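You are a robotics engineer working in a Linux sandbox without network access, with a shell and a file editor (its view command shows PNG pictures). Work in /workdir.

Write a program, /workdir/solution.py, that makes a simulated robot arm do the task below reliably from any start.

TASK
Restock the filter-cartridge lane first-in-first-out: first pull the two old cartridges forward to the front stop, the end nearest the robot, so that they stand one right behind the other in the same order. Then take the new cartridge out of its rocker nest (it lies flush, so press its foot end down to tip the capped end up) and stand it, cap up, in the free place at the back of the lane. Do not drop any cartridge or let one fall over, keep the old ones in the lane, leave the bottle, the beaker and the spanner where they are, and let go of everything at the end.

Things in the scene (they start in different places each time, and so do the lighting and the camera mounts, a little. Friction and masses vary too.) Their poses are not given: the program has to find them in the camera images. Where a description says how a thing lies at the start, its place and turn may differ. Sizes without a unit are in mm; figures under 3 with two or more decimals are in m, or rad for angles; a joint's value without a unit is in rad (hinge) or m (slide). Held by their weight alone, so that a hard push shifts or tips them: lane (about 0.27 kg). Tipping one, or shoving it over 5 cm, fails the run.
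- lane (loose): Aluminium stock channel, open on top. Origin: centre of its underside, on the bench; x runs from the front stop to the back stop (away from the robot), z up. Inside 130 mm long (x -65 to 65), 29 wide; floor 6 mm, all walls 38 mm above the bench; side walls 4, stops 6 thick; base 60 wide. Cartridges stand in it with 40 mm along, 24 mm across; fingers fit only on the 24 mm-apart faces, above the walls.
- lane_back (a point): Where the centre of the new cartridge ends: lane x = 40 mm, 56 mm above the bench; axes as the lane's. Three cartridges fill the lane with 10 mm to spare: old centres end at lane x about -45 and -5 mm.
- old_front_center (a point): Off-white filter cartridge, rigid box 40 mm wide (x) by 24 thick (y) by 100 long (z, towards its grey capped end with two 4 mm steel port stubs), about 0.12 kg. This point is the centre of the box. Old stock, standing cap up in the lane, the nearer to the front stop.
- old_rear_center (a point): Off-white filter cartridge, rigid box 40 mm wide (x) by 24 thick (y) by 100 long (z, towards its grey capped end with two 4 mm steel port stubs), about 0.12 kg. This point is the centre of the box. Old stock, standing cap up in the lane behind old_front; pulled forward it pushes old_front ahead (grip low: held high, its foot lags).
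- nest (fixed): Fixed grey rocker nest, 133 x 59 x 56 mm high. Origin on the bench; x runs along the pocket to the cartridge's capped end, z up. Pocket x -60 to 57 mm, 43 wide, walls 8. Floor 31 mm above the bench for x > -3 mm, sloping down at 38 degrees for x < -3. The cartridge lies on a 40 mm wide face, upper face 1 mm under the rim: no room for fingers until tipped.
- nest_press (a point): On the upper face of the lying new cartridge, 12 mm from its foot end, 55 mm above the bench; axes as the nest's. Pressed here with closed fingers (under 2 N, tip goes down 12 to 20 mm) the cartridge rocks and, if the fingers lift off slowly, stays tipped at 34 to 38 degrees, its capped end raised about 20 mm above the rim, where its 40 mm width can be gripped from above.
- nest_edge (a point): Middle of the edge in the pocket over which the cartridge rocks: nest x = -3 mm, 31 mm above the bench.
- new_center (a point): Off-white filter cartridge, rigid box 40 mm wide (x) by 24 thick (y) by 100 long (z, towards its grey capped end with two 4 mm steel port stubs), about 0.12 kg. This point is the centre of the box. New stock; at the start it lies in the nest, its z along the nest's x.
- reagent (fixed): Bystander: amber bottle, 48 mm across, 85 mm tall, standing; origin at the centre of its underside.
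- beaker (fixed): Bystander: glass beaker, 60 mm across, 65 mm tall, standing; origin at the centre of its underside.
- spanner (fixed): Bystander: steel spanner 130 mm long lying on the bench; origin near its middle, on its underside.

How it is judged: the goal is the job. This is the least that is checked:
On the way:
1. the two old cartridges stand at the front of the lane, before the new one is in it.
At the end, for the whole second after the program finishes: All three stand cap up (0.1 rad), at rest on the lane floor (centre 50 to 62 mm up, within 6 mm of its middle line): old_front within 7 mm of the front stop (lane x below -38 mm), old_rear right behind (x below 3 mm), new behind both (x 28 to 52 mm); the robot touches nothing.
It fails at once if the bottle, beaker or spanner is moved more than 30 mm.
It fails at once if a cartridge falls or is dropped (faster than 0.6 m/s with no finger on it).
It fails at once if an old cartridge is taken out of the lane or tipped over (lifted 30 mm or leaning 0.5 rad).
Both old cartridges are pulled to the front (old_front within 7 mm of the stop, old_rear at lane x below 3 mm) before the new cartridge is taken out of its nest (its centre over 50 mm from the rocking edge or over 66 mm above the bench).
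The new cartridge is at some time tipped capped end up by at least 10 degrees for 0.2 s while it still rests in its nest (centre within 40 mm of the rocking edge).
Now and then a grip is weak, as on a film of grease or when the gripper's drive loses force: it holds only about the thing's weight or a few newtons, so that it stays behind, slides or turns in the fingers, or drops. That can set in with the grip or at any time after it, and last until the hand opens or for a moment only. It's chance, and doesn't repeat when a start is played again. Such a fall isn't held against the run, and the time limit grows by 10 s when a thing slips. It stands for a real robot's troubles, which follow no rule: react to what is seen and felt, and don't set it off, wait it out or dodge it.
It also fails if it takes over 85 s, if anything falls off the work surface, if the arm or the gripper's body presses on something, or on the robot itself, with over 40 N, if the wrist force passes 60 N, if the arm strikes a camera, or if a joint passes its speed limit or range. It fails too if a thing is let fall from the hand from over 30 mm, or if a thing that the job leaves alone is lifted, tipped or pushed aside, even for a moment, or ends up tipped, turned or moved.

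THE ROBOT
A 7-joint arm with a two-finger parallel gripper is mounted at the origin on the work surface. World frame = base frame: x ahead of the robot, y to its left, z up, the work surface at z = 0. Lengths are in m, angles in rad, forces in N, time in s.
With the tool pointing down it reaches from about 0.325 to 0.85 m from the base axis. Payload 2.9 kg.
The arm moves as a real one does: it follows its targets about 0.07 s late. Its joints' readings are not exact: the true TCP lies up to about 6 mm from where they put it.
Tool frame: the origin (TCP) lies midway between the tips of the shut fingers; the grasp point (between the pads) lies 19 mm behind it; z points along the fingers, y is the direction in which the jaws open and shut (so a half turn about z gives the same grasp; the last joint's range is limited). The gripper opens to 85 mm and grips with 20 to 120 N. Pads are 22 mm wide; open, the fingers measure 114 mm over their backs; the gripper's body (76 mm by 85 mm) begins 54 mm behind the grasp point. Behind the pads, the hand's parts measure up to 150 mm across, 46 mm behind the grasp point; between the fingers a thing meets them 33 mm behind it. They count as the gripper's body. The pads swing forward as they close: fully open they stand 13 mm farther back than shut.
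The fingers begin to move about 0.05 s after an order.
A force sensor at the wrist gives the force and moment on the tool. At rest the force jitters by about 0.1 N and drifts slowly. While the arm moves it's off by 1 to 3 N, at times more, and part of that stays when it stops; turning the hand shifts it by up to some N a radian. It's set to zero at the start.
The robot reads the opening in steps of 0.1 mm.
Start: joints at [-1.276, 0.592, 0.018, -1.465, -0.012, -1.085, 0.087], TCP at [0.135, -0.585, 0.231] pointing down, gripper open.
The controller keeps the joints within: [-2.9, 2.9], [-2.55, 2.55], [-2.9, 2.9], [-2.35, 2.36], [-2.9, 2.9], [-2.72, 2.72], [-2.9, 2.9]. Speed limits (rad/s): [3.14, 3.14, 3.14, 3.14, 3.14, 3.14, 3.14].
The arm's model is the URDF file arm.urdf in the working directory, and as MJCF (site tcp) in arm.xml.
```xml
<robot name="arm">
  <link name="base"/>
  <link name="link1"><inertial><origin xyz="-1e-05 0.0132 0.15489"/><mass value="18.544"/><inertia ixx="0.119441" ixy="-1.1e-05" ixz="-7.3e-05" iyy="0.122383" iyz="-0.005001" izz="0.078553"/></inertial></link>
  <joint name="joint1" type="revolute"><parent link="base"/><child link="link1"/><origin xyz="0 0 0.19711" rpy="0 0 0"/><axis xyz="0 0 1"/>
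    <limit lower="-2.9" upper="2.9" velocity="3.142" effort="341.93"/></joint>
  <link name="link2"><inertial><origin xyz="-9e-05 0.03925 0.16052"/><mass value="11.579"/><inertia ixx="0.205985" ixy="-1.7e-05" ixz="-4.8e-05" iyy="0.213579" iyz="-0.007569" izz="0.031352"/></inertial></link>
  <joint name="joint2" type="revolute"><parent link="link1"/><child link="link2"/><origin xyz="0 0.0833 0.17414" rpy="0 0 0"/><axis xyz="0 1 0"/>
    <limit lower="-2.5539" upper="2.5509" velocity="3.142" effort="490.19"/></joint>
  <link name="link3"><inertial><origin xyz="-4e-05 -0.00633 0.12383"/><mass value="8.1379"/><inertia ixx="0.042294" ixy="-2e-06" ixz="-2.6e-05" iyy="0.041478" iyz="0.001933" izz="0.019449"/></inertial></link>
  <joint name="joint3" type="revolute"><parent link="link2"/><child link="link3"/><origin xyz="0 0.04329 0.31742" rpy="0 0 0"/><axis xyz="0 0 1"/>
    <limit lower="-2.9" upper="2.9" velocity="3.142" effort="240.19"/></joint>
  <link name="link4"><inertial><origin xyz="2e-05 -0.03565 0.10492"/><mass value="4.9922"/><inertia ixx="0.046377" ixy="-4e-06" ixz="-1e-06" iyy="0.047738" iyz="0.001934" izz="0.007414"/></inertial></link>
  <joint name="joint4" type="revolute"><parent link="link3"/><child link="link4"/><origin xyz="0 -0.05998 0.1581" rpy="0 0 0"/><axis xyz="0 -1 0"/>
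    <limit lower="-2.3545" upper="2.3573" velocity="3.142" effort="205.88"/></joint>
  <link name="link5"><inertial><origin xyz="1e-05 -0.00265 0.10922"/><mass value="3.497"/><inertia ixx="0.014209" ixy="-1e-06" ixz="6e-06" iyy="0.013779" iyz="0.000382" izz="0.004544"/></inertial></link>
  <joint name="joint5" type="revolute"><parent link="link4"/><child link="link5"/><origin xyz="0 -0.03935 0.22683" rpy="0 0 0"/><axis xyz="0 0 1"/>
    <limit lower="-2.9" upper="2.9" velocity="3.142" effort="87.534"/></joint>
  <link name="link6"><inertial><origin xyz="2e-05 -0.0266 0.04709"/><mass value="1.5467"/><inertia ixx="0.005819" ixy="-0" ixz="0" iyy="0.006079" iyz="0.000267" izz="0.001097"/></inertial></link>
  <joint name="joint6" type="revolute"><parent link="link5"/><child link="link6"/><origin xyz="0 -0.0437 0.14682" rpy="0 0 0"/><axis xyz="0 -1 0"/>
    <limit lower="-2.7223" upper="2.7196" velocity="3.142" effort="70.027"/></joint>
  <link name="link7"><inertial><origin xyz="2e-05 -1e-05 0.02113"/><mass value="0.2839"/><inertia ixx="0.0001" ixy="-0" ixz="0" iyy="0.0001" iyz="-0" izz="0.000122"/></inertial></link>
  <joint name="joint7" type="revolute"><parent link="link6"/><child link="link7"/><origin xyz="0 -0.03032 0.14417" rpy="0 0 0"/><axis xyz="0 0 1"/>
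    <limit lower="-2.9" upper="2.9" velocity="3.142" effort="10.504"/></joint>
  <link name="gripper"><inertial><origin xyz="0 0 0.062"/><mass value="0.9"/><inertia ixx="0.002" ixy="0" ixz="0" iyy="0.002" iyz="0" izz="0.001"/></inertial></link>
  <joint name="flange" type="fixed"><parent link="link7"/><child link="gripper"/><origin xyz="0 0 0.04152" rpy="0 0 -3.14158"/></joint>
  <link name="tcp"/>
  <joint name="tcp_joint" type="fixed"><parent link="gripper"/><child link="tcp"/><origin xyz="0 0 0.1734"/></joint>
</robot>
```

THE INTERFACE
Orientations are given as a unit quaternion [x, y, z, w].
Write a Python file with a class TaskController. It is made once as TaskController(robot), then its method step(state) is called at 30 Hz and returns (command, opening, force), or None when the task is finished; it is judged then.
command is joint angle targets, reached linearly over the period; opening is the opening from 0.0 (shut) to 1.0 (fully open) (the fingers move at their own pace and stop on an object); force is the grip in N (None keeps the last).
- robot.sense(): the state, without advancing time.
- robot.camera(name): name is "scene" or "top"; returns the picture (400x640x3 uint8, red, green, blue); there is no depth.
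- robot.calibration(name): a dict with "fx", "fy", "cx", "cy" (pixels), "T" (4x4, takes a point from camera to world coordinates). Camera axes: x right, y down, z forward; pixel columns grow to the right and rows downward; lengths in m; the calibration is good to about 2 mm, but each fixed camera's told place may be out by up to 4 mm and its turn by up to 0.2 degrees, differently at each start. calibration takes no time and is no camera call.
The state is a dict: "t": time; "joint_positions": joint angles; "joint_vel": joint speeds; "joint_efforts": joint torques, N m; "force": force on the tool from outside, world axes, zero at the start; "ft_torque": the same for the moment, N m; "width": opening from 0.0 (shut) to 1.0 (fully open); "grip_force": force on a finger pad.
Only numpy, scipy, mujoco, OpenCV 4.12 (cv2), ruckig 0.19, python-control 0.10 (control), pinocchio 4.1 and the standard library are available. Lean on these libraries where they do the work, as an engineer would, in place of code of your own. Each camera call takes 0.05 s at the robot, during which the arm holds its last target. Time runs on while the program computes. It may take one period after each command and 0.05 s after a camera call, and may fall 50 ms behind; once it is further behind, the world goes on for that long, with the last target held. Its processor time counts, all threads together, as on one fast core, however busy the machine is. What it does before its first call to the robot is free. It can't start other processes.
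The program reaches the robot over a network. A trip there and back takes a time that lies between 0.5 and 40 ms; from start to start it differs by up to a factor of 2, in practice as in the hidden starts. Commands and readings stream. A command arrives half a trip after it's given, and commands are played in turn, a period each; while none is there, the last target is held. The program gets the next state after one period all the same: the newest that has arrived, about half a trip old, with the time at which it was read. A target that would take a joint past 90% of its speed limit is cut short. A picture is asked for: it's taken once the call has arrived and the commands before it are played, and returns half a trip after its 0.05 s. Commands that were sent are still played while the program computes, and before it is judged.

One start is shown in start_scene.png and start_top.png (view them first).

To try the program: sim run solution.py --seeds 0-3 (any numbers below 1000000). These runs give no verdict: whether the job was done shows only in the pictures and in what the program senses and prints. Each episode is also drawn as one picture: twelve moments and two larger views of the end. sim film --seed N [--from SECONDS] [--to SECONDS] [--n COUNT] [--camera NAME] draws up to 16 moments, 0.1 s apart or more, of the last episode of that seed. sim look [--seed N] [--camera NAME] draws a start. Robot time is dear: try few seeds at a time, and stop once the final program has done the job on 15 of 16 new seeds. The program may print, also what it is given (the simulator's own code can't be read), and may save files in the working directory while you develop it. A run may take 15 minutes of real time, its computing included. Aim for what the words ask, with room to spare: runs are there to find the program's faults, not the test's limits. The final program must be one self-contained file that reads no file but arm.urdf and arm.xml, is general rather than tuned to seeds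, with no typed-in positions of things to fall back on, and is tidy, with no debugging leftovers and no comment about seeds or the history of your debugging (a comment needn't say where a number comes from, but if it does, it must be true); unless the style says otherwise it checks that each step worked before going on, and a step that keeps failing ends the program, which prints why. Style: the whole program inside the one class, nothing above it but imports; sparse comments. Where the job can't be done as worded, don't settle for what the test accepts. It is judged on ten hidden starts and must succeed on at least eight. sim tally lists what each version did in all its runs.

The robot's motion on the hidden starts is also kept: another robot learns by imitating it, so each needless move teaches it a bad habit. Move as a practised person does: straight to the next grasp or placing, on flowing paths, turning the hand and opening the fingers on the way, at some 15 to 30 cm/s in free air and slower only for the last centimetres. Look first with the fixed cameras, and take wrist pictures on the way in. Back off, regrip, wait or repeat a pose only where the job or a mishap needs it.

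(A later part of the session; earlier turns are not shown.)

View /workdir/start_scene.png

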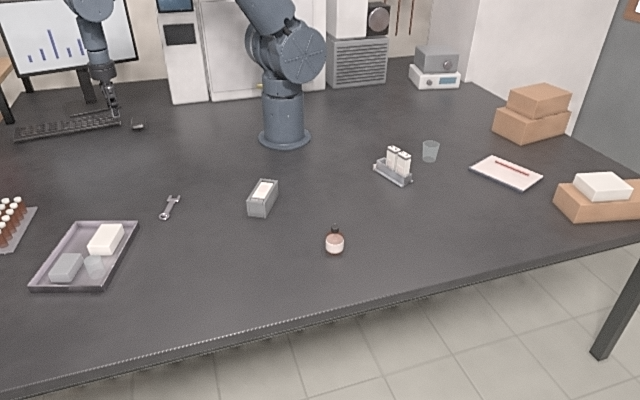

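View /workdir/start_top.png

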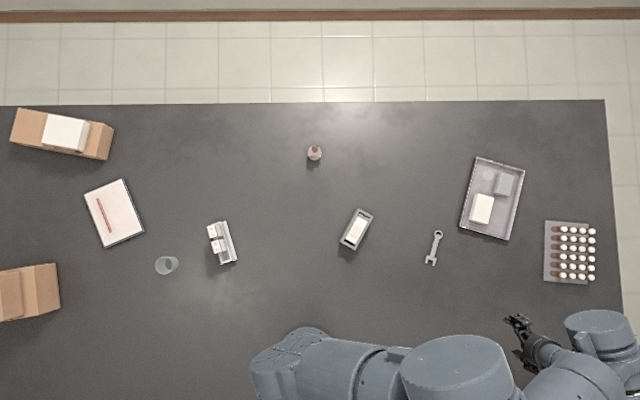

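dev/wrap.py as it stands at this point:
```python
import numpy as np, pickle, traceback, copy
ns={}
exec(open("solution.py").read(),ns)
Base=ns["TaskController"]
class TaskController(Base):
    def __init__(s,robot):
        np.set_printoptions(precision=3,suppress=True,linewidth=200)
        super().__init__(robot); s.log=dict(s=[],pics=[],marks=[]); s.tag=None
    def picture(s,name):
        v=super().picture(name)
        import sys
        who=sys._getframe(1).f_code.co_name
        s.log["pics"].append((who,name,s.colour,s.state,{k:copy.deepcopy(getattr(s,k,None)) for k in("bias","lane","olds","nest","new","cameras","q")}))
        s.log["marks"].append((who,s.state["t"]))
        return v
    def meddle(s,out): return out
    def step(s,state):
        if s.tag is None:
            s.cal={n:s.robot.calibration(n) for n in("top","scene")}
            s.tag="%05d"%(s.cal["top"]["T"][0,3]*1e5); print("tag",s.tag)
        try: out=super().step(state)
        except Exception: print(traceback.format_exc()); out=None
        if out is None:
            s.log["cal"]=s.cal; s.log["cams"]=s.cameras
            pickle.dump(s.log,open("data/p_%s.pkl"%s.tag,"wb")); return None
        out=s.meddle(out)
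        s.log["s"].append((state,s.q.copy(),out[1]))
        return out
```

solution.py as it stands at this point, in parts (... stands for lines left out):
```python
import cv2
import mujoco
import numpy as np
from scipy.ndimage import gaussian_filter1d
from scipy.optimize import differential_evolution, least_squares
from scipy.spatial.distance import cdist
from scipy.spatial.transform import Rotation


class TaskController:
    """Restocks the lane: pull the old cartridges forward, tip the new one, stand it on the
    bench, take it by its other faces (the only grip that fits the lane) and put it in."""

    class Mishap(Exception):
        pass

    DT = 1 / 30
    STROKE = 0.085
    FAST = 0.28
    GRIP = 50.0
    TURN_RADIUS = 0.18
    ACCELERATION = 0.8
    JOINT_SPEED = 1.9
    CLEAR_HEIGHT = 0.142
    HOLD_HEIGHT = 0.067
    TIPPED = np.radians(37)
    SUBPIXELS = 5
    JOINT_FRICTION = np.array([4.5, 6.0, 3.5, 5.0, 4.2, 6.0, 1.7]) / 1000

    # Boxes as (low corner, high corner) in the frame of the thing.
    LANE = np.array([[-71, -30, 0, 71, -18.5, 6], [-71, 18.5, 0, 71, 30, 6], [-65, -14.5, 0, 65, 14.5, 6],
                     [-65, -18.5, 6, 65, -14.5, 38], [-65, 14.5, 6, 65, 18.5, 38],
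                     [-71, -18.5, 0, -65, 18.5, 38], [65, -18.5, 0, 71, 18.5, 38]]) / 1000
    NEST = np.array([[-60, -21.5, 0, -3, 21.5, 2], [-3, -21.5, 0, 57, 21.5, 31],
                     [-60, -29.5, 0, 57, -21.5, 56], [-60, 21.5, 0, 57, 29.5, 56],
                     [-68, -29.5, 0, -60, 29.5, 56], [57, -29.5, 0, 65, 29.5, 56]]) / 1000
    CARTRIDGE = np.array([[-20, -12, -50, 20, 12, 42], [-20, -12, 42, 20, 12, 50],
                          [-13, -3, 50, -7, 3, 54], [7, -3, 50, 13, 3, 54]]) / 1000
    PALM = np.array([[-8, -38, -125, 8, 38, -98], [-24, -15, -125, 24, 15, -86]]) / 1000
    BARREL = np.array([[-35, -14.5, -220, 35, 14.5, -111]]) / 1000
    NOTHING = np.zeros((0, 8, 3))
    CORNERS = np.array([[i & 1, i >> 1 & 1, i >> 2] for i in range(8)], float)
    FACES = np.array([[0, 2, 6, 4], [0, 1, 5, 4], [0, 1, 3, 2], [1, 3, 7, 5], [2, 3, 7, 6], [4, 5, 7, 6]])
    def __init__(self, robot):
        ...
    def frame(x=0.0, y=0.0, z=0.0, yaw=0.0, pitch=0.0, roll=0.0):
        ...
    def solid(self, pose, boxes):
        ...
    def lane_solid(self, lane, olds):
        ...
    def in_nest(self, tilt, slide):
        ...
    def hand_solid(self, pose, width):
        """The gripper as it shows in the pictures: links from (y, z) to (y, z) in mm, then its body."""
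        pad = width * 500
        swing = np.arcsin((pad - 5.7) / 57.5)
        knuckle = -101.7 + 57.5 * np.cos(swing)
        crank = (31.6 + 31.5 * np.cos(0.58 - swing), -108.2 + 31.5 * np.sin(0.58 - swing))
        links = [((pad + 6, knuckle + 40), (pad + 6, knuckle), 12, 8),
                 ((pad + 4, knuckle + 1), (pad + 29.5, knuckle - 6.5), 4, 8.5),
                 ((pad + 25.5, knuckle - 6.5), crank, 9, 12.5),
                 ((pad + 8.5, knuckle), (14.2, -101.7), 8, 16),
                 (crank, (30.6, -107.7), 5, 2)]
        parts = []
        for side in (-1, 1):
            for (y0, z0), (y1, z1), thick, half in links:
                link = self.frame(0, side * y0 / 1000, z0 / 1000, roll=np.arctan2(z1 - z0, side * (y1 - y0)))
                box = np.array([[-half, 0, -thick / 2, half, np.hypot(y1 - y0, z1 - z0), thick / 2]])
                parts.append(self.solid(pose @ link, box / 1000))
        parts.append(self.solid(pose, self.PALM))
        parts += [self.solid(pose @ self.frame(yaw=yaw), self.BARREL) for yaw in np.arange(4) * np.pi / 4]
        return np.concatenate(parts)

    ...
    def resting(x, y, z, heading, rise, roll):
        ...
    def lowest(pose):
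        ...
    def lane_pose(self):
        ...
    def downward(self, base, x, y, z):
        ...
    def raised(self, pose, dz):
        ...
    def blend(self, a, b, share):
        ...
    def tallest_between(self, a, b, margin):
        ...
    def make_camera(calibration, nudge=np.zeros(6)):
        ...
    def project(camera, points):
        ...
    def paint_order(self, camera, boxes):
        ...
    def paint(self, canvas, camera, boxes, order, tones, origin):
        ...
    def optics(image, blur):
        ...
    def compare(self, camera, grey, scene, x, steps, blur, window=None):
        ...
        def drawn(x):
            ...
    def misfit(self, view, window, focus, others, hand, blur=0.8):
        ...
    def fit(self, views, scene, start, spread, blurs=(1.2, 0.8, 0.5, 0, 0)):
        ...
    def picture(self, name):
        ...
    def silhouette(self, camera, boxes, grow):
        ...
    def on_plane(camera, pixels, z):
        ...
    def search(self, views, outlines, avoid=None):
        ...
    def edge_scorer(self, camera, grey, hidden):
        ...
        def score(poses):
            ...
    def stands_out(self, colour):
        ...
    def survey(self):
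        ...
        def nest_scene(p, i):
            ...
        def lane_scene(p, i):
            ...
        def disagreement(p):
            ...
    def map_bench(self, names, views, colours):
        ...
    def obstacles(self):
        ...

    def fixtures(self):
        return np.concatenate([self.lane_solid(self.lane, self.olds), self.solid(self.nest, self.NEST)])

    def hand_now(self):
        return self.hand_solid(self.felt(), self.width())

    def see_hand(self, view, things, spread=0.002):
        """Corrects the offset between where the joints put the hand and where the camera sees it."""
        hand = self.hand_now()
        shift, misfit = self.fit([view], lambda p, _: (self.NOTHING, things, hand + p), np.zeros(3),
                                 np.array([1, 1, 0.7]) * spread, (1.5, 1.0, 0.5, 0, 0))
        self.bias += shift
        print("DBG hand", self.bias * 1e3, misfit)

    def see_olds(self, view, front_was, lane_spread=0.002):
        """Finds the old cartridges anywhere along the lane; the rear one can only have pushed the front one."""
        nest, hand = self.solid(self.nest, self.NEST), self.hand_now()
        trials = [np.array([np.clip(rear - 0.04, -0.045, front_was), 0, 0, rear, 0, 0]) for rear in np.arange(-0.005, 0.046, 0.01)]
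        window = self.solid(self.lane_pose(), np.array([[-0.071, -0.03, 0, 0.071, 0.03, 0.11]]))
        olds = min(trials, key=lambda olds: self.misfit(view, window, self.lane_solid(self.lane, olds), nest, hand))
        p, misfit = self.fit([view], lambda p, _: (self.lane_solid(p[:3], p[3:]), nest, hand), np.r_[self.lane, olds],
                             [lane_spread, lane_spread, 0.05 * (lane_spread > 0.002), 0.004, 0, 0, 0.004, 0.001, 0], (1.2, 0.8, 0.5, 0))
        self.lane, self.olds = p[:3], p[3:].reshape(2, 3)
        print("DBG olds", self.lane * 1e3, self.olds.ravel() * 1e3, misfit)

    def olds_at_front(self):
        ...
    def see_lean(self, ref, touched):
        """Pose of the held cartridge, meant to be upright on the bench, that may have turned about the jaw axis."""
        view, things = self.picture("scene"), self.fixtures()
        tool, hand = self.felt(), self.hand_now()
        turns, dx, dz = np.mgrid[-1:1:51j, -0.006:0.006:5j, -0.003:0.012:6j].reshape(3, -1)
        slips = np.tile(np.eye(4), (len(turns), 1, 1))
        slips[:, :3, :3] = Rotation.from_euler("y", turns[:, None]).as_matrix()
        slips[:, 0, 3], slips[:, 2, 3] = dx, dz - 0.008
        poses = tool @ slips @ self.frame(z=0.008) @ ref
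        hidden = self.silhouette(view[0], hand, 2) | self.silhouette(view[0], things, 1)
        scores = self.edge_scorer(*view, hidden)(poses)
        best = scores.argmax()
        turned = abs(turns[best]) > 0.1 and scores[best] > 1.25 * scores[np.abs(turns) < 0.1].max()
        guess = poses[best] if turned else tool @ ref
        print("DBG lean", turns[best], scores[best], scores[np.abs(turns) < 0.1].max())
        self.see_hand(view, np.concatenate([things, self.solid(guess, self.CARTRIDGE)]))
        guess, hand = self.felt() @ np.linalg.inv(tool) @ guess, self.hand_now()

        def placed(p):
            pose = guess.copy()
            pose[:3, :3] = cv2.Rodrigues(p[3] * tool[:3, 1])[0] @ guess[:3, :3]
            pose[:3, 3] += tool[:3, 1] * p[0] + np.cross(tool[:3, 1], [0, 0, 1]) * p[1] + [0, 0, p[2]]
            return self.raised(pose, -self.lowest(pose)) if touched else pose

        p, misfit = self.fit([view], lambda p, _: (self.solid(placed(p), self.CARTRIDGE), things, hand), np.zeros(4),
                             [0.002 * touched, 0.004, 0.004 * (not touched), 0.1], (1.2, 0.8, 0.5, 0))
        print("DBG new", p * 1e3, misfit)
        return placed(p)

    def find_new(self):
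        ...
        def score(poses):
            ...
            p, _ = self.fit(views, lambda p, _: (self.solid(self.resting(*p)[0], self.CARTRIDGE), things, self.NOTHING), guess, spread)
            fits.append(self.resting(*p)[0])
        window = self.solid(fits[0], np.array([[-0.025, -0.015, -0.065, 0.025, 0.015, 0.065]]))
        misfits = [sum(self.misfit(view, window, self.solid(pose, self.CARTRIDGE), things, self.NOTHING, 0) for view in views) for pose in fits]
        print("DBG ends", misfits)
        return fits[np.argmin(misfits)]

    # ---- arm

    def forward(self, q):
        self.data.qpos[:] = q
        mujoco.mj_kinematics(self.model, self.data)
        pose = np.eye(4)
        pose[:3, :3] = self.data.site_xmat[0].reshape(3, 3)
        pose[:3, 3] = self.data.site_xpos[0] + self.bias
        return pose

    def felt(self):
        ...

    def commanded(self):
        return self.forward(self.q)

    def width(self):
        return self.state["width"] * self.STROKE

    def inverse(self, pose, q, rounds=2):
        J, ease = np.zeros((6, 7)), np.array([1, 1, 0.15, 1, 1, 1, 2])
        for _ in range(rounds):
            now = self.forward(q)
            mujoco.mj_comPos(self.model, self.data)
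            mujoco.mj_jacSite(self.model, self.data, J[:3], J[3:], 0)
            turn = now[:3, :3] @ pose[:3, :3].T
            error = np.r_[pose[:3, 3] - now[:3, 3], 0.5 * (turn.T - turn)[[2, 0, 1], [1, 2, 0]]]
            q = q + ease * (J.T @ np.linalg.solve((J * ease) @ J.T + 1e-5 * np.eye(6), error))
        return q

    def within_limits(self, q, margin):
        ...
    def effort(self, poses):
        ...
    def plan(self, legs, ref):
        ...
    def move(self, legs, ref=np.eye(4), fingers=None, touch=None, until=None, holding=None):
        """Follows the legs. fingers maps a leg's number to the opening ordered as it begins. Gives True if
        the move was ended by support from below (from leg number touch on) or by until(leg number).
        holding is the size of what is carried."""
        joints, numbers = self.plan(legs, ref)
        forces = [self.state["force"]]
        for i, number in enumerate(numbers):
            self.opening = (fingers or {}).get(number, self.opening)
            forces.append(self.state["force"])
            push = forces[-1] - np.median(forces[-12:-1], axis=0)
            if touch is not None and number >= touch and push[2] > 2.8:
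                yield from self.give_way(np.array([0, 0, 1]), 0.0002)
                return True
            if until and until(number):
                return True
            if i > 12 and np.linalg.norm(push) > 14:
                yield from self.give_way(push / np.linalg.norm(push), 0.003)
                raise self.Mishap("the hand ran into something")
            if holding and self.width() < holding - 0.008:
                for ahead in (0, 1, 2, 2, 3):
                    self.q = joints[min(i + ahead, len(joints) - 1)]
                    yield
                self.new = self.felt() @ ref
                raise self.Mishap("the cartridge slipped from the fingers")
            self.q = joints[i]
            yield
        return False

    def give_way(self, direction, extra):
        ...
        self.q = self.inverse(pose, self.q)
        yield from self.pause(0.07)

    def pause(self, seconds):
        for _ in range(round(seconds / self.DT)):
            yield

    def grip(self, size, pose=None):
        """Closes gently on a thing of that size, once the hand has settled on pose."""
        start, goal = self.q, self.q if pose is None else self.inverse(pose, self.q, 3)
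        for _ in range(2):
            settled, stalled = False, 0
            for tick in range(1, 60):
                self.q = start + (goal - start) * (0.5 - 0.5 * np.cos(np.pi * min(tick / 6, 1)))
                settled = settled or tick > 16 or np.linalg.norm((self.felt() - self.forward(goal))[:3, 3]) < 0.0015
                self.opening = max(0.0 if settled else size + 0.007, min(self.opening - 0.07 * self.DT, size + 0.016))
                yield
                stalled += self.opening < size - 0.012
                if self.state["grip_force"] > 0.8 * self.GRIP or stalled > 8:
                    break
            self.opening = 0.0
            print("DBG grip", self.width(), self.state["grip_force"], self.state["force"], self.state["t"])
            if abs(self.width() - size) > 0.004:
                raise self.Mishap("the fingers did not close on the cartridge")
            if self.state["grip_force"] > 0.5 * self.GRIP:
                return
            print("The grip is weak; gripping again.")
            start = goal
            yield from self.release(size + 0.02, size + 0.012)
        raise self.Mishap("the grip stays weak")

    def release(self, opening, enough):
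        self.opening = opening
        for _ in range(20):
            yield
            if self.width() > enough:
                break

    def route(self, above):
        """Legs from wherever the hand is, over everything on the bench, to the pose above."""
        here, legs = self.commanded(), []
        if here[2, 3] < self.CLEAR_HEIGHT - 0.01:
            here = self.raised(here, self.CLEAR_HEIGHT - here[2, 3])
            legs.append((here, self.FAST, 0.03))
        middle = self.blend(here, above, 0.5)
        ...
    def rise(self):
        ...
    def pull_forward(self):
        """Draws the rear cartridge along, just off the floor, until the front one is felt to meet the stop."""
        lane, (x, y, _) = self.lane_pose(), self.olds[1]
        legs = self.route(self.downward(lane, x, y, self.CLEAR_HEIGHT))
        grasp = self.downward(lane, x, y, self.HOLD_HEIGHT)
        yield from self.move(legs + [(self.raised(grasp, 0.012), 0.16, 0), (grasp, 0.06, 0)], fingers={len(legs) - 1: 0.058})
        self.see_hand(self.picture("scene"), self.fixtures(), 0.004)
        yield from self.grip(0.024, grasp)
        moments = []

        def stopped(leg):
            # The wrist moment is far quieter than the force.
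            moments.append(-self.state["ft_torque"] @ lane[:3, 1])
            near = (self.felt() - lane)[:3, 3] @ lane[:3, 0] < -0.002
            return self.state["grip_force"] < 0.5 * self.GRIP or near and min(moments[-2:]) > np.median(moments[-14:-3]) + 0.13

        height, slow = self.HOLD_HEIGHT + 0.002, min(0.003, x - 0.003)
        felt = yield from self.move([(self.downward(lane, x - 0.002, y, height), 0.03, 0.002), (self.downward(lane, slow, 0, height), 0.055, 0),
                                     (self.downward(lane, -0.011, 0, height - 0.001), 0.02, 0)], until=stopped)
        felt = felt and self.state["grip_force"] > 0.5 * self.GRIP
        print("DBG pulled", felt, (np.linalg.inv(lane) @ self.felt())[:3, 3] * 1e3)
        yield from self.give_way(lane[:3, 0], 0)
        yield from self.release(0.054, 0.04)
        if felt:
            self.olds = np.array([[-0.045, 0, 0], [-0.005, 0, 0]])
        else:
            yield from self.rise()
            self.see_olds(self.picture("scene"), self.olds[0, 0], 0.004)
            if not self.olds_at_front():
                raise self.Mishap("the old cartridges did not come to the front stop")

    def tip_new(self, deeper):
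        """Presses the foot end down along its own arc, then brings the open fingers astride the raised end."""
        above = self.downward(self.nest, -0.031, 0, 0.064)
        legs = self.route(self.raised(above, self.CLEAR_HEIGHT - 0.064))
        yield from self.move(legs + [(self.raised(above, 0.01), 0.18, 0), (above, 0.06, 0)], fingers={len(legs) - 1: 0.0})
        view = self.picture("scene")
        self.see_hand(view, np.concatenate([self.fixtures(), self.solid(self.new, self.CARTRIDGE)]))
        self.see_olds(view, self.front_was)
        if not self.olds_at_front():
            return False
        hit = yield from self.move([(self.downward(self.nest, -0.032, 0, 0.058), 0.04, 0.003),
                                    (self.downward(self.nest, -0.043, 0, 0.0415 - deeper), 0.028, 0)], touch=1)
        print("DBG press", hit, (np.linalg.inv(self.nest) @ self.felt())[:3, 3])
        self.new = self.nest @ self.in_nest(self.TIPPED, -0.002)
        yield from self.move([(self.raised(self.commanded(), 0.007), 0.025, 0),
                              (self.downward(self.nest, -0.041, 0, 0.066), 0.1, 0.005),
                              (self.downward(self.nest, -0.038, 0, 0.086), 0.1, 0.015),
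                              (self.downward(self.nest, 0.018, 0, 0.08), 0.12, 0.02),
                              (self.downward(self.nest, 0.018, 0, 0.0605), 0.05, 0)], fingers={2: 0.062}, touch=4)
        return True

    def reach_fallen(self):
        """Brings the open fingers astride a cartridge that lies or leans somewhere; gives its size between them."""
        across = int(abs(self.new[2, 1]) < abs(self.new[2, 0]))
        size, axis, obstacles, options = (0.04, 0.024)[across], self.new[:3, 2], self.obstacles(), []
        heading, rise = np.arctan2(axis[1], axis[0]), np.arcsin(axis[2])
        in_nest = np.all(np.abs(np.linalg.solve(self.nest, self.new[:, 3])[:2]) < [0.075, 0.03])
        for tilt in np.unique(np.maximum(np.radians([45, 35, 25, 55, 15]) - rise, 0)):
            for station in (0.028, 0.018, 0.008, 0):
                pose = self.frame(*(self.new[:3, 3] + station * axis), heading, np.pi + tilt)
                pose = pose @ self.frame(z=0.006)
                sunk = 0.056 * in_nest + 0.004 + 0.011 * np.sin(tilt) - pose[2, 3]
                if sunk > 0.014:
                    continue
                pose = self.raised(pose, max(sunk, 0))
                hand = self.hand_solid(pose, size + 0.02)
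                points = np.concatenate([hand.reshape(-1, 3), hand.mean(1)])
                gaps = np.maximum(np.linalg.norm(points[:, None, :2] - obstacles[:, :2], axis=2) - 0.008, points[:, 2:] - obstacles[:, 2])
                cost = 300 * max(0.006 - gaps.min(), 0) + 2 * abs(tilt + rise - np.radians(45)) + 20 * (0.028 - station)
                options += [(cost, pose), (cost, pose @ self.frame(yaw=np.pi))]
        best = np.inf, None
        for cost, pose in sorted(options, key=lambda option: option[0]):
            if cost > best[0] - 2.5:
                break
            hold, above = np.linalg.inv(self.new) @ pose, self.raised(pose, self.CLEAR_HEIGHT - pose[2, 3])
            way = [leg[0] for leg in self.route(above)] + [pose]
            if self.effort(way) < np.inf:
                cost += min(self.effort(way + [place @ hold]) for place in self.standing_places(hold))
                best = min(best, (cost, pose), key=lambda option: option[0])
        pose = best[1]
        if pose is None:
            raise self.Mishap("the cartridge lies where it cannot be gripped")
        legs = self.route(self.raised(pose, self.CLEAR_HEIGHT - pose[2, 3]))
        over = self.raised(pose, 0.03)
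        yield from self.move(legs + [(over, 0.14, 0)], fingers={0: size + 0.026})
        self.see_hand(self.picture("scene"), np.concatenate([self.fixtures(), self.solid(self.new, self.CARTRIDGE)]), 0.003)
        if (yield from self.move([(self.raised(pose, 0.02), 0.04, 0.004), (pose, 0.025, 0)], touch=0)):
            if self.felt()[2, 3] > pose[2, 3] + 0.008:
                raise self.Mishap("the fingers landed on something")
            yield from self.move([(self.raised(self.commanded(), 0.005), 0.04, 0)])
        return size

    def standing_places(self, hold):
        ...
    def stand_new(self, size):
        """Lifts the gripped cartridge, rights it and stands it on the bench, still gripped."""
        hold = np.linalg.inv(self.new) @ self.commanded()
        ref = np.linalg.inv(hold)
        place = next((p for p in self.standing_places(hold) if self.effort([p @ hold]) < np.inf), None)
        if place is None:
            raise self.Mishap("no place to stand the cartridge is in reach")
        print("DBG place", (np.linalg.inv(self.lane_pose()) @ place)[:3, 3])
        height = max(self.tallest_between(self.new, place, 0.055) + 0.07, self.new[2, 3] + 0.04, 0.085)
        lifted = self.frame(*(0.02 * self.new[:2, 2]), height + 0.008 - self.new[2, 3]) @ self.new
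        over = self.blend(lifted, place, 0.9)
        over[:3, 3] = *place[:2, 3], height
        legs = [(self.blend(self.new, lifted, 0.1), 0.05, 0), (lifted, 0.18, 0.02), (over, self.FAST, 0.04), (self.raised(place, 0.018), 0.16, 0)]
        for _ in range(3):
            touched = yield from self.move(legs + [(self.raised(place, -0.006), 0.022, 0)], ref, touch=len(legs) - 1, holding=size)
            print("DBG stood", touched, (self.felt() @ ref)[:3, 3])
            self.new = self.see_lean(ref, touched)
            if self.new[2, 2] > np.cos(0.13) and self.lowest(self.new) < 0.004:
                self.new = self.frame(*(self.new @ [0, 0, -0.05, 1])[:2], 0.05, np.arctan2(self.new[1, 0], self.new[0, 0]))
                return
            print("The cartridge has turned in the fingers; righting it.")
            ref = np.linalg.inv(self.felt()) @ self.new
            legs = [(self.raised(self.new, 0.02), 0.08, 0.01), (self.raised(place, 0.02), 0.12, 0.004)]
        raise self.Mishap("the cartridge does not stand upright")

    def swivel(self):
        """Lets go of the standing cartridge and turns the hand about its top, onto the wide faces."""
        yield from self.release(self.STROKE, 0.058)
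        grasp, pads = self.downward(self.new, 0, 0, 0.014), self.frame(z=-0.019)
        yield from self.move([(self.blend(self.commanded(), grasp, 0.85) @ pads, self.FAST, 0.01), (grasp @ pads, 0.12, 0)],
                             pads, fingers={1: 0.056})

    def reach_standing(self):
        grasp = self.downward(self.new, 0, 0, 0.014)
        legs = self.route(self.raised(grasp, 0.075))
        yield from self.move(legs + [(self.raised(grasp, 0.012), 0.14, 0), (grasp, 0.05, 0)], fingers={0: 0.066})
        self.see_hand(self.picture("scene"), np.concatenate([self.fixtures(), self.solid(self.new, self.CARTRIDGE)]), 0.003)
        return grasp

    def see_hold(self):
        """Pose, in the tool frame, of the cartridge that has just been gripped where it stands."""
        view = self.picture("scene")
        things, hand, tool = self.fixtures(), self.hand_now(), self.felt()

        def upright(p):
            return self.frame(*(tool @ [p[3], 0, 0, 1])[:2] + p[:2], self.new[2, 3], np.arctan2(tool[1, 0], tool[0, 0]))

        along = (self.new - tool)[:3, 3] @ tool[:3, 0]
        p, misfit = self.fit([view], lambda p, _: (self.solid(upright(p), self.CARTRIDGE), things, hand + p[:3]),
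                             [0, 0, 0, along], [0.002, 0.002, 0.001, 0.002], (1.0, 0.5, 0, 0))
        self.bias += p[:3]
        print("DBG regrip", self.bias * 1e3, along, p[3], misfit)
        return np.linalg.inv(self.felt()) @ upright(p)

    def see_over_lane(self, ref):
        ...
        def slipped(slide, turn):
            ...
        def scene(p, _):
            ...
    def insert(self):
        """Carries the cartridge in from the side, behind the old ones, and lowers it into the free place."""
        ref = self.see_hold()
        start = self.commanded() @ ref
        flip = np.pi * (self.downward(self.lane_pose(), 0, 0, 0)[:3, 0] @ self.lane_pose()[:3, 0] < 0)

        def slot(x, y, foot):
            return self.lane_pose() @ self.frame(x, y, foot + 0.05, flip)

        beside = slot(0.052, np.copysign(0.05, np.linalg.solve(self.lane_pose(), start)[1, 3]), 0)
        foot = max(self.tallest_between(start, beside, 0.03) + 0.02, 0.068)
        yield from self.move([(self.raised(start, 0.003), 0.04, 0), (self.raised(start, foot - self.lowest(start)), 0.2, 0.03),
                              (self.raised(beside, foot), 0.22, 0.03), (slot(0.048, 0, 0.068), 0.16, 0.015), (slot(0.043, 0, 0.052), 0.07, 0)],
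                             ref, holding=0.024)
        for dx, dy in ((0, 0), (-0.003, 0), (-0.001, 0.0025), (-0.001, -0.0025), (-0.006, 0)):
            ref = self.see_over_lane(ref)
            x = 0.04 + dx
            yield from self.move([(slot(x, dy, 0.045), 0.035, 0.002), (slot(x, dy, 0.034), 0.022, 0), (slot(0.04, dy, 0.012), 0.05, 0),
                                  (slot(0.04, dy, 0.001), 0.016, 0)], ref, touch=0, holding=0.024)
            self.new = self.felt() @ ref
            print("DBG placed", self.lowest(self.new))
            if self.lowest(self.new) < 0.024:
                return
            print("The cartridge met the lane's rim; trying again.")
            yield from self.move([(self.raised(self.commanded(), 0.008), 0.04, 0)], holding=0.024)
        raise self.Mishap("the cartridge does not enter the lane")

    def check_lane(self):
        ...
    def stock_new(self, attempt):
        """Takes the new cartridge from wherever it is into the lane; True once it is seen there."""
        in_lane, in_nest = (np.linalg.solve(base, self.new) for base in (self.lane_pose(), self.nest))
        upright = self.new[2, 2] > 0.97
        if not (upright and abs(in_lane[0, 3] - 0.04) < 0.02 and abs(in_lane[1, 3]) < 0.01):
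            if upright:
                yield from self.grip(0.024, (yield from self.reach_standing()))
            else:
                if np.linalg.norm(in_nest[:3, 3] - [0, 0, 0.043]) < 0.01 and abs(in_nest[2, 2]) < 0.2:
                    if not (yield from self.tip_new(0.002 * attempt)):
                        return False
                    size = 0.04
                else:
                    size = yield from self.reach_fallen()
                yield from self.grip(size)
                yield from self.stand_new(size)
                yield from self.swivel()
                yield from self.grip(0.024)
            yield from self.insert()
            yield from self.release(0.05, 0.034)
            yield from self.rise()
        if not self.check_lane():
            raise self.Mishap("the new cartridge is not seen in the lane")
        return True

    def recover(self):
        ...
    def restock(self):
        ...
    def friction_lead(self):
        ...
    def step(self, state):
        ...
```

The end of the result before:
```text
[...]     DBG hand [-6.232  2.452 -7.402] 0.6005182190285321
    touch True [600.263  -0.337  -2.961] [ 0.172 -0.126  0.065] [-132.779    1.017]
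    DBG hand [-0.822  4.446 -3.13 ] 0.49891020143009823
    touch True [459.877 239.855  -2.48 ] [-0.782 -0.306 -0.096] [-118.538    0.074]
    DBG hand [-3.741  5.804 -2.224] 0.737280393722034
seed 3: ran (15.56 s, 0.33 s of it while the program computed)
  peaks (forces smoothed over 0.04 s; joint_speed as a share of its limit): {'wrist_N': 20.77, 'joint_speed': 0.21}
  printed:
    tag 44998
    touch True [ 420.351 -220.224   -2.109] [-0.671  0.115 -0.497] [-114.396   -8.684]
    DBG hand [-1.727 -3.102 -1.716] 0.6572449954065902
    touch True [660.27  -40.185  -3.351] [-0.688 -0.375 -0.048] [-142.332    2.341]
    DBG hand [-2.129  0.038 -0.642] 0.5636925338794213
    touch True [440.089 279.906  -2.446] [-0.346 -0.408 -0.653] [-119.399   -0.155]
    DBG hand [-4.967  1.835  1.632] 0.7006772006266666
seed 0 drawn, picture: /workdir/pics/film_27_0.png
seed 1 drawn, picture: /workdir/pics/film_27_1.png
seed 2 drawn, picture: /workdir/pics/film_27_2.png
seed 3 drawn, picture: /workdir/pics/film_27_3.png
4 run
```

```bash
cd /workdir; mkdir -p data/touch; cp data/p_*.pkl data/touch/; sed -i 's/"data\/p_%s.pkl"%s.tag/"data\/p_%s.pkl"%s.tag/' dev/wrap.py
cat > dev/cal.py <<'E'
import sys,pickle,glob;sys.path.insert(0,'.')
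from solution import *
np.set_printoptions(precision=2,suppress=True,linewidth=200)
v=TaskController(None);D=[]
for k,f in enumerate(sorted(glob.glob("data/touch/*.pkl"))):
    g=pickle.load(open(f,"rb"));cam=g["cams"]["scene"]
    for who,n,im,s,b in g["pics"][2:]:
        grey=cv2.cvtColor(im,cv2.COLOR_RGB2GRAY).astype(np.float32);v.lane,v.olds,v.nest=b["lane"],b["olds"],b["nest"]
        q=s["joint_positions"];T=v.forward(q);hand=v.hand_solid(T,0)
        x,c=v.fit([(cam,grey)],lambda p,i:(v.NOTHING,v.fixtures(),hand+p),[-.003,.003,-.002],[.005]*3,(1.5,1.5,1,1,.5,.5,0,0,0))
        P=(T@[0,0,-.06,1])[:3]
        D.append((k,cam,q,v.project(cam,P+x)))
        d=P-cam["eye"];xy=x[:2]+d[:2]/d[2]*(-T[2,3]-.004-x[2]);a=T[:2,3]/np.linalg.norm(T[:2,3])
        print(k,T[:3,3]*1e3,"xy bias if s=4",xy*1e3,"radial,tang",np.array([xy@a,np.cross(np.r_[a,0],np.r_[xy,0])[2]])*1e3)
def res(p):
    r=[p[:7]/.004,[(p[7]-.004)/.002],p[8:]/1.0]
    for k,cam,q,uv in D:
        T=v.forward(q+p[:7]);r+=[(v.project(cam,(T@[0,0,-.06+p[7],1])[:3])+p[8+2*k:10+2*k]-uv)/.2,[T[2,3]/.0002]]
    return np.concatenate(r)
r=least_squares(res,np.zeros(16),x_scale=np.r_[[.001]*8,[1]*8]);print(r.x[:8]*1e3,r.x[8:],np.sqrt(np.diag(np.linalg.inv(r.jac.T@r.jac)))[:8]*1e3);print(r.fun[16:].reshape(-1,3))
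E
python dev/cal.py
```

```text
0 [ 420.33 -220.21   -2.11] xy bias if s=4 [-0.54  2.02] radial,tang [-1.42  1.53]
0 [ 700.16 -139.83   -3.71] xy bias if s=4 [-1.24  3.44] radial,tang [-1.89  3.13]
0 [460.13 239.97  -2.42] xy bias if s=4 [-6.75  8.48] radial,tang [-2.07 10.64]
1 [ 420.34 -220.21   -2.11] xy bias if s=4 [2.83 1.38] radial,tang [1.87 2.54]
1 [600.26  -0.34  -2.96] xy bias if s=4 [2.61 3.33] radial,tang [2.61 3.33]
1 [459.88 239.85  -2.48] xy bias if s=4 [-1.89  5.59] radial,tang [0.9  5.83]
2 [ 420.43 -220.28   -2.06] xy bias if s=4 [ 0.53 -0.51] radial,tang [ 0.71 -0.2 ]
2 [620.21  40.04  -3.12] xy bias if s=4 [1.04 2.41] radial,tang [1.19 2.33]
2 [459.91 239.82  -2.48] xy bias if s=4 [-1.33  6.01] radial,tang [1.6  5.94]
3 [ 420.35 -220.22   -2.11] xy bias if s=4 [-2.39 -2.9 ] radial,tang [-0.77 -3.68]
3 [660.27 -40.18  -3.35] xy bias if s=4 [-2.47  0.53] radial,tang [-2.5   0.38]
3 [440.09 279.91  -2.45] xy bias if s=4 [-10.58   5.61] radial,tang [-5.92 10.41]
[ 0.72 -4.48  4.76  2.78 -2.32  1.73  0.    3.11] [-0.15 -0.99 -0.16 -0.21 -0.52 -0.35 -1.55 -1.03] [2.37 0.81 2.14 1.74 3.58 2.54 4.   1.24]
[[-0.86 -1.13 -0.2 ]
 [ 0.25  0.41 -0.2 ]
 [ 0.64  0.92  0.26]
 [-1.04 -0.04 -0.2 ]
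 [ 0.02 -0.83  0.06]
 [ 1.05  0.91 -0.01]
 [ 0.76  0.61  0.05]
 [ 1.   -0.57  0.01]
 [-1.65  0.03  0.01]
 [ 0.26 -1.25 -0.19]
 [ 0.19 -0.67  0.04]
 [-0.14  2.12  0.29]]
```

```bash
cd /workdir; cat > dev/ed.py <<'E'
s=open('solution.py').read()
def rep(a,b,n=1):
    global s
    assert s.count(a)>=1,a
    s=s.replace(a,b) if n==0 else s.replace(a,b,n)
def cut(a,b,new):
    global s
    i=s.index(a);j=s.index(b,i) if b else len(s)
    s=s[:i]+new+s[j:]
def save(): open('solution.py','w').write(s)
E
python - <<'E'
exec(open('dev/ed.py').read())
rep('''    JOINT_FRICTION =''','''    # The arm's zero errors and friction lag in rad, measured by touching the bench and watching the hand.
    JOINT_ZERO = np.array([0.7, -4.5, 4.8, 2.8, -2.3, 1.7, 0]) / 1000
    JOINT_FRICTION =''')
rep('self.data.qpos[:] = q','self.data.qpos[:] = q + self.JOINT_ZERO')
rep('HOLD_HEIGHT = 0.067','HOLD_HEIGHT = 0.065')
rep('''        pad = width * 500
''','''        pose, pad = pose @ self.frame(z=0.003), width * 500
''')
rep('''    class Mishap(Exception):
        pass
''','''    class Mishap(Exception):
        pass

    class WeakGrip(Mishap):
        pass
''')
cut('    def see_hand','    # ---- arm' if False else '    def see_olds','''    def hand_offset(self, view, things, spread):
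        """How far the camera sees the hand from where it is believed to be; its height is well known."""
        hand = self.hand_now()
        shift, misfit = self.fit([view], lambda p, _: (self.NOTHING, things, hand + p), np.zeros(3), [spread, spread, 0], (1.5, 1.0, 0.5, 0, 0))
        print("DBG hand", (self.bias + shift) * 1e3, misfit)
        return shift

''')
rep('''        self.see_hand(view, np.concatenate([things, self.solid(guess, self.CARTRIDGE)]))
        guess, hand = self.felt() @ np.linalg.inv(tool) @ guess, self.hand_now()
''','''        shift = self.hand_offset(view, np.concatenate([things, self.solid(guess, self.CARTRIDGE)]), 0.002)
        guess, hand = self.frame(*shift) @ guess, hand + shift
''')
rep('self.see_hand(self.picture("scene"), self.fixtures(), 0.004)','self.bias += self.hand_offset(self.picture("scene"), self.fixtures(), 0.004)')
rep('self.see_hand(self.picture("scene"), np.concatenate([self.fixtures(), self.solid(self.new, self.CARTRIDGE)]), 0.003)','self.see_hand(self.picture("scene"))',0)
rep('self.see_hand(view, np.concatenate([self.fixtures(), self.solid(self.new, self.CARTRIDGE)]))','self.see_hand(view)')
rep('self.bias += self.hand_offset(self.picture("scene"), self.fixtures(), 0.004)','self.see_hand(self.picture("scene"))')
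rep('''    def see_olds''','''    def see_hand(self, view):
        self.bias += self.hand_offset(view, np.concatenate([self.fixtures(), self.solid(self.new, self.CARTRIDGE)]), 0.003)

    def see_olds''')
rep('[0.002, 0.002, 0.001, 0.002]','[0.002, 0.002, 0, 0.002]')
rep('np.array([0, 0, 1]), 0.0002','np.array([0, 0, 1]), 0.0006')
# press
cut('        above = self.downward(self.nest, -0.031','        legs =','        above = self.downward(self.nest, -0.033, 0, 0.062)\n')
rep('self.CLEAR_HEIGHT - 0.064','self.CLEAR_HEIGHT - 0.062')
cut('        hit = yield','        print("DBG press"','''        free = self.state["force"][2]
        hit = yield from self.move([(self.downward(self.nest, -0.034, 0, 0.057), 0.04, 0.002), (self.downward(self.nest, -0.041, 0, 0.0495), 0.03, 0.003),
                                    (self.downward(self.nest, -0.044, 0, 0.042 - deeper), 0.03, 0)], until=lambda: self.state["force"][2] > free + 6)
''')
rep('0.018, 0, 0.0605','0.018, 0, 0.06')
rep('until and until(number)','until and until()');rep('def stopped(leg)','def stopped()');rep('until(leg number)','until()')
rep('''        forces = [self.state["force"]]
''','''        forces, start = [self.state["force"]], self.felt()
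''')
rep('''            if holding and self.width() <''','''            if holding and number < 2 and self.weak() and 0 < self.commanded()[2, 3] - start[2, 3] < 0.016:
                yield from self.give_way(np.array([0, 0, 1]), 0.001)
                raise self.WeakGrip("the grip is weak")
            if holding and self.width() <''')
rep('''    def inverse(''','''    def weak(self):
        return self.state["grip_force"] < 0.5 * self.GRIP

    def inverse(''')
cut('    def grip(self','    def release','''    def grip(self, size, pose=None):
        """Closes gently on a thing of that size, once the hand has settled on pose."""
        start, goal = self.q, self.q if pose is None else self.inverse(pose, self.q, 3)
        settled, stalled = False, 0
        for tick in range(1, 60):
            self.q = start + (goal - start) * (0.5 - 0.5 * np.cos(np.pi * min(tick / 6, 1)))
            settled = settled or tick > 16 or np.linalg.norm((self.felt() - self.forward(goal))[:3, 3]) < 0.0015
            self.opening = max(0.0 if settled else size + 0.007, min(self.opening - 0.07 * self.DT, size + 0.016))
            yield
            stalled += self.opening < size - 0.012
            if self.state["grip_force"] > 0.8 * self.GRIP or stalled > 8:
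                break
        self.opening = 0.0
        print("DBG grip", self.width(), self.state["grip_force"], self.state["force"], self.state["t"])
        if abs(self.width() - size) > 0.004:
            raise self.Mishap("the fingers did not close on the cartridge")

    def take(self, size, carry, pose=None):
        """Grips the new cartridge and does carry(); a grip that weakens as it lifts off is set back and renewed."""
        for _ in range(3):
            yield from self.grip(size, pose)
            pose = self.commanded()
            try:
                return (yield from carry())
            except self.WeakGrip:
                print(f"Weak grip at {self.state['t']:.1f} s; gripping again.")
                if self.width() > size - 0.003:
                    yield from self.move([(pose, 0.03, 0)], touch=0)
                yield from self.release(size + 0.024, size + 0.016)
                yield from self.move([(pose, 0.05, 0)], touch=0)
        raise self.Mishap("the grip stays weak")

''')
rep('return self.state["grip_force"] < 0.5 * self.GRIP or near','return self.weak() or near')
rep('felt and self.state["grip_force"] > 0.5 * self.GRIP','felt and not self.weak()')
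rep('''                yield from self.grip(0.024, (yield from self.reach_standing()))
''','''                grasp = yield from self.reach_standing()
''')
cut('''                yield from self.grip(size)
''','            yield from self.release(0.05, 0.034)','''                yield from self.take(size, lambda: self.stand_new(size))
                grasp = yield from self.swivel()
            yield from self.take(0.024, self.insert, grasp)
''')
rep('''                             pads, fingers={1: 0.056})
''','''                             pads, fingers={1: 0.056})
        return grasp
''')
rep('(self.blend(self.new, lifted, 0.1), 0.05, 0)','(self.blend(self.new, lifted, 0.07), 0.035, 0)')
rep('(self.raised(start, 0.003), 0.04, 0)','(self.raised(start, 0.004), 0.035, 0)')
rep('''legs + [(self.raised(place, -0.006), 0.022, 0)], ref''','''legs + [(self.raised(place, 0.004), 0.03, 0), (self.raised(place, -0.006), 0.014, 0)], ref''')
cut('            x = 0.04 + dx','            self.new = self.felt() @ ref','''            x = 0.039 + dx
            yield from self.move([(slot(x, dy, 0.044), 0.035, 0.002), (slot(x, dy, 0.035), 0.022, 0), (slot(0.039, dy, 0.01), 0.055, 0),
                                  (slot(0.039, dy, 0.002), 0.012, 0)], ref, touch=0, holding=0.024)
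''')
rep('slot(0.043, 0, 0.052)','slot(0.042, 0, 0.05)')
save()
E
sim run dev/wrap.py --seeds 1-4 | grep -v survey
```

```text
seed 1: ran (26.59 s, 0.78 s of it while the program computed)
  peaks (forces smoothed over 0.04 s; joint_speed as a share of its limit): {'wrist_N': 31.54, 'joint_speed': 0.6}
  printed:
    tag 42704
    DBG hand [-7.051  3.582  0.   ] 0.6464973760969754
    DBG grip 0.023419789227166275 49.208003282547 [ 0.191  2.64  -0.074] 5.2333
    DBG pulled True [-2.742  0.131 66.578]
    DBG hand [-6.821  1.492  0.   ] 0.5446826199902939
    DBG olds [529.98  155.488 270.996] [-39.341   0.      0.     -3.402  -3.366   0.   ] 0.5298053779451807
    DBG press False [-0.044  0.001  0.042]
    DBG grip 0.038687939110070256 50.135743618011475 [-0.299  0.489  3.585] 11.725
    DBG place [-0.    -0.115  0.05 ]
    DBG stood True [0.56  0.044 0.052]
    DBG lean 0.0 228.76111071200228 228.76111071200228
    DBG hand [-10.762  -4.971   0.   ] 0.9766254670085592
    DBG new [ 3.216 -6.403  0.    52.249] 0.7258178594333742
    DBG grip 0.0232903981264637 48.76308560371399 [-0.954  1.499  2.067] 18.0583
    DBG regrip [-6.85   2.887  0.   ] 0.0002659770294802446 0.0029825407488742227 0.5391801500350573
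    DBG hover [ 897.  959.  998. 1035. 1010.  973. 1146. 1064.] [-2.124  1.621  2.603  0.   ] [-0.404  0.076  0.   ] 0.570720412266459
    DBG placed 0.0350201254579357
    The cartridge met the lane's rim; trying again.
    DBG hover [ 849.  903.  939.  984.  966.  893. 1087.  976.] [ 0.836 -1.22   1.571  0.   ] [0.132 0.027 0.   ] 0.557721531949562
    DBG placed 0.029705028719764194
    The cartridge met the lane's rim; trying again.
    DBG hover [ 784.  895.  900.  937.  918.  906. 1054.  966.] [-0.143  0.419  0.506  0.   ] [ 0.251 -0.317  0.   ] 0.5470740557688216
    DBG placed 0.0018548766100160916
    DBG end [530.415 155.032 270.996 -39.317   0.021   0.     -2.927  -3.37    0.     43.518  -3.618   0.   ] 0.5077286598096816 [np.float64(631.2075428418182), np.float64(823.6131424672801)]
    Done: the lane is restocked.
seed 2: ran (23.88 s, 0.62 s of it while the program computed)
  peaks (forces smoothed over 0.04 s; joint_speed as a share of its limit): {'wrist_N': 11.09, 'joint_speed': 0.6}
  printed:
    tag 43672
    DBG hand [ 0.691 -1.487  0.   ] 0.5044794901524813
    DBG grip 0.023419789227166275 49.0120929479599 [ 0.118  0.002 -0.491] 4.4167
    DBG pulled True [-4.969 -0.063 66.427]
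    DBG hand [-0.794  0.492  0.   ] 0.5587946128455435
    DBG olds [ 564.574  -92.97  -247.326] [-48.151   0.      0.     -4.386   0.958   0.   ] 0.32203780584767555
    DBG press False [-0.044 -0.     0.042]
    DBG grip 0.03855854800936768 50.01163959503174 [-0.405  0.103  3.323] 11.4667
    DBG place [-0.015  0.1    0.05 ]
    DBG stood True [0.574 0.008 0.052]
    DBG lean -0.040000000000000036 460.10023410785436 460.10023410785436
    DBG hand [0.605 1.754 0.   ] 0.7749130808859036
    DBG new [ -0.98   -0.034   0.    -14.244] 0.4976236230393789
    DBG grip 0.0232903981264637 49.01499330997467 [-0.616 -0.003 -0.731] 17.9583
    DBG regrip [-0.096 -0.32   0.   ] -0.0004972998844723685 0.0014269641154290526 0.5201784782358608
    DBG hover [396. 440. 425. 424. 429. 430. 409. 430.] [ 0.09  -0.43   1.389  0.   ] [-0.155 -0.547  0.   ] 0.46747403946689003
    DBG placed 0.004505035747832037
    DBG end [ 564.407  -93.483 -247.326  -48.619    1.036    0.      -7.627    1.798    0.      41.617   -0.409    0.   ] 0.3637984172652029 [np.float64(359.866007427848), np.float64(583.628717729031)]
    Done: the lane is restocked.
seed 3: ran (25.86 s, 0.62 s of it while the program computed)
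  peaks (forces smoothed over 0.04 s; joint_speed as a share of its limit): {'wrist_N': 18.81, 'joint_speed': 0.6}
  printed:
    tag 44998
    DBG hand [-4.429 -2.353  0.   ] 0.6593883535532602
    DBG grip 0.023419789227166275 49.77203965187073 [-0.835  0.617  3.533] 5.475
    DBG pulled True [-5.379 -0.101 66.422]
    DBG hand [-6.137 -3.345  0.   ] 0.6606109029808308
    DBG olds [563.78  217.532  51.274] [-47.372   0.      0.     -5.664  -1.722   0.   ] 0.3775617085153276
    DBG press False [-0.044  0.001  0.042]
    DBG grip 0.03842915690866511 49.80707108974457 [-0.639 -0.083  1.95 ] 12.6833
    DBG place [ 0.015 -0.115  0.05 ]
    DBG stood True [0.585 0.105 0.057]
    DBG lean 0.040000000000000036 417.8155526781596 417.8155526781596
    DBG hand [-4.064 -5.892  0.   ] 1.0793283513030933
    DBG new [ 0.304 -8.693  0.    47.551] 0.5263146289299446
    DBG grip 0.0232903981264637 49.0950733423233 [-1.389 -1.82  -0.711] 18.7417
    DBG regrip [-6.561 -2.336  0.   ] -0.0004225798620624152 0.000552201628996352 0.5604306861652811
    DBG hover [ 743.  817.  870.  954.  937.  970. 1159. 1058.] [-0.791  1.143  1.758  0.   ] [-0.172  0.081  0.   ] 0.5367519151684574
    DBG placed 0.034677821202773594
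    The cartridge met the lane's rim; trying again.
    DBG hover [ 680.  713.  800.  879.  911.  886. 1106.  988.] [ 0.488 -0.493  0.266  0.   ] [ 0.051 -0.03   0.   ] 0.5365063813885449
    DBG placed 0.003916832765657179
    DBG end [564.408 217.332  51.274 -48.65    0.952   0.     -4.551  -1.618   0.     41.894  -1.441   0.   ] 0.4103987997500758 [np.float64(476.97196713810087), np.float64(802.6357836628897)]
    Done: the lane is restocked.
seed 4: ran (24.19 s, 0.54 s of it while the program computed)
  peaks (forces smoothed over 0.04 s; joint_speed as a share of its limit): {'wrist_N': 12.13, 'joint_speed': 0.6}
  printed:
    tag 42769
    DBG hand [-4.275 -2.598  0.   ] 0.46062854246133994
    DBG grip 0.023419789227166275 48.933815360069275 [-0.253 -0.464 -0.045] 4.5583
    DBG pulled True [-5.211  0.314 66.287]
    DBG hand [-2.255 -2.07   0.   ] 0.4041913231618194
    DBG olds [ 626.174 -176.489 -251.303] [-47.915   0.      0.     -3.816   0.519   0.   ] 0.343641478789686
    DBG press False [-0.044 -0.     0.042]
    DBG grip 0.03855854800936768 46.76410138607025 [0.173 0.02  2.956] 11.9667
    DBG place [-0.03  0.1   0.05]
    DBG stood True [ 0.622 -0.072  0.053]
    DBG lean 0.0 262.21768926974414 262.21768926974414
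    DBG hand [-5.879  0.439  0.   ] 1.11766166434573
    DBG new [ -2.462  -2.092   0.    -46.641] 0.5551692957312995
    DBG grip 0.0232903981264637 49.0798419713974 [-0.207 -0.5   -0.104] 18.15
    DBG regrip [-4.    -2.829  0.   ] -0.00023022553335866645 0.0027147394379864083 0.36874522743610766
    DBG hover [620. 721. 717. 702. 666. 680. 702. 716.] [-2.415  0.944  1.776  0.   ] [-0.254 -0.159  0.   ] 0.4232388054253008
    DBG placed 0.0041368201011658876
    DBG end [ 625.979 -176.581 -251.303  -47.582    0.312    0.      -5.776    0.605    0.      44.066    0.307    0.   ] 0.3720554066669227 [np.float64(388.27342549373117), np.float64(692.1468761753156)]
    Done: the lane is restocked.
seed 1 drawn, picture: /workdir/pics/film_31_1.png
seed 2 drawn, picture: /workdir/pics/film_31_2.png
seed 3 drawn, picture: /workdir/pics/film_31_3.png
seed 4 drawn, picture: /workdir/pics/film_31_4.png
4 run
```

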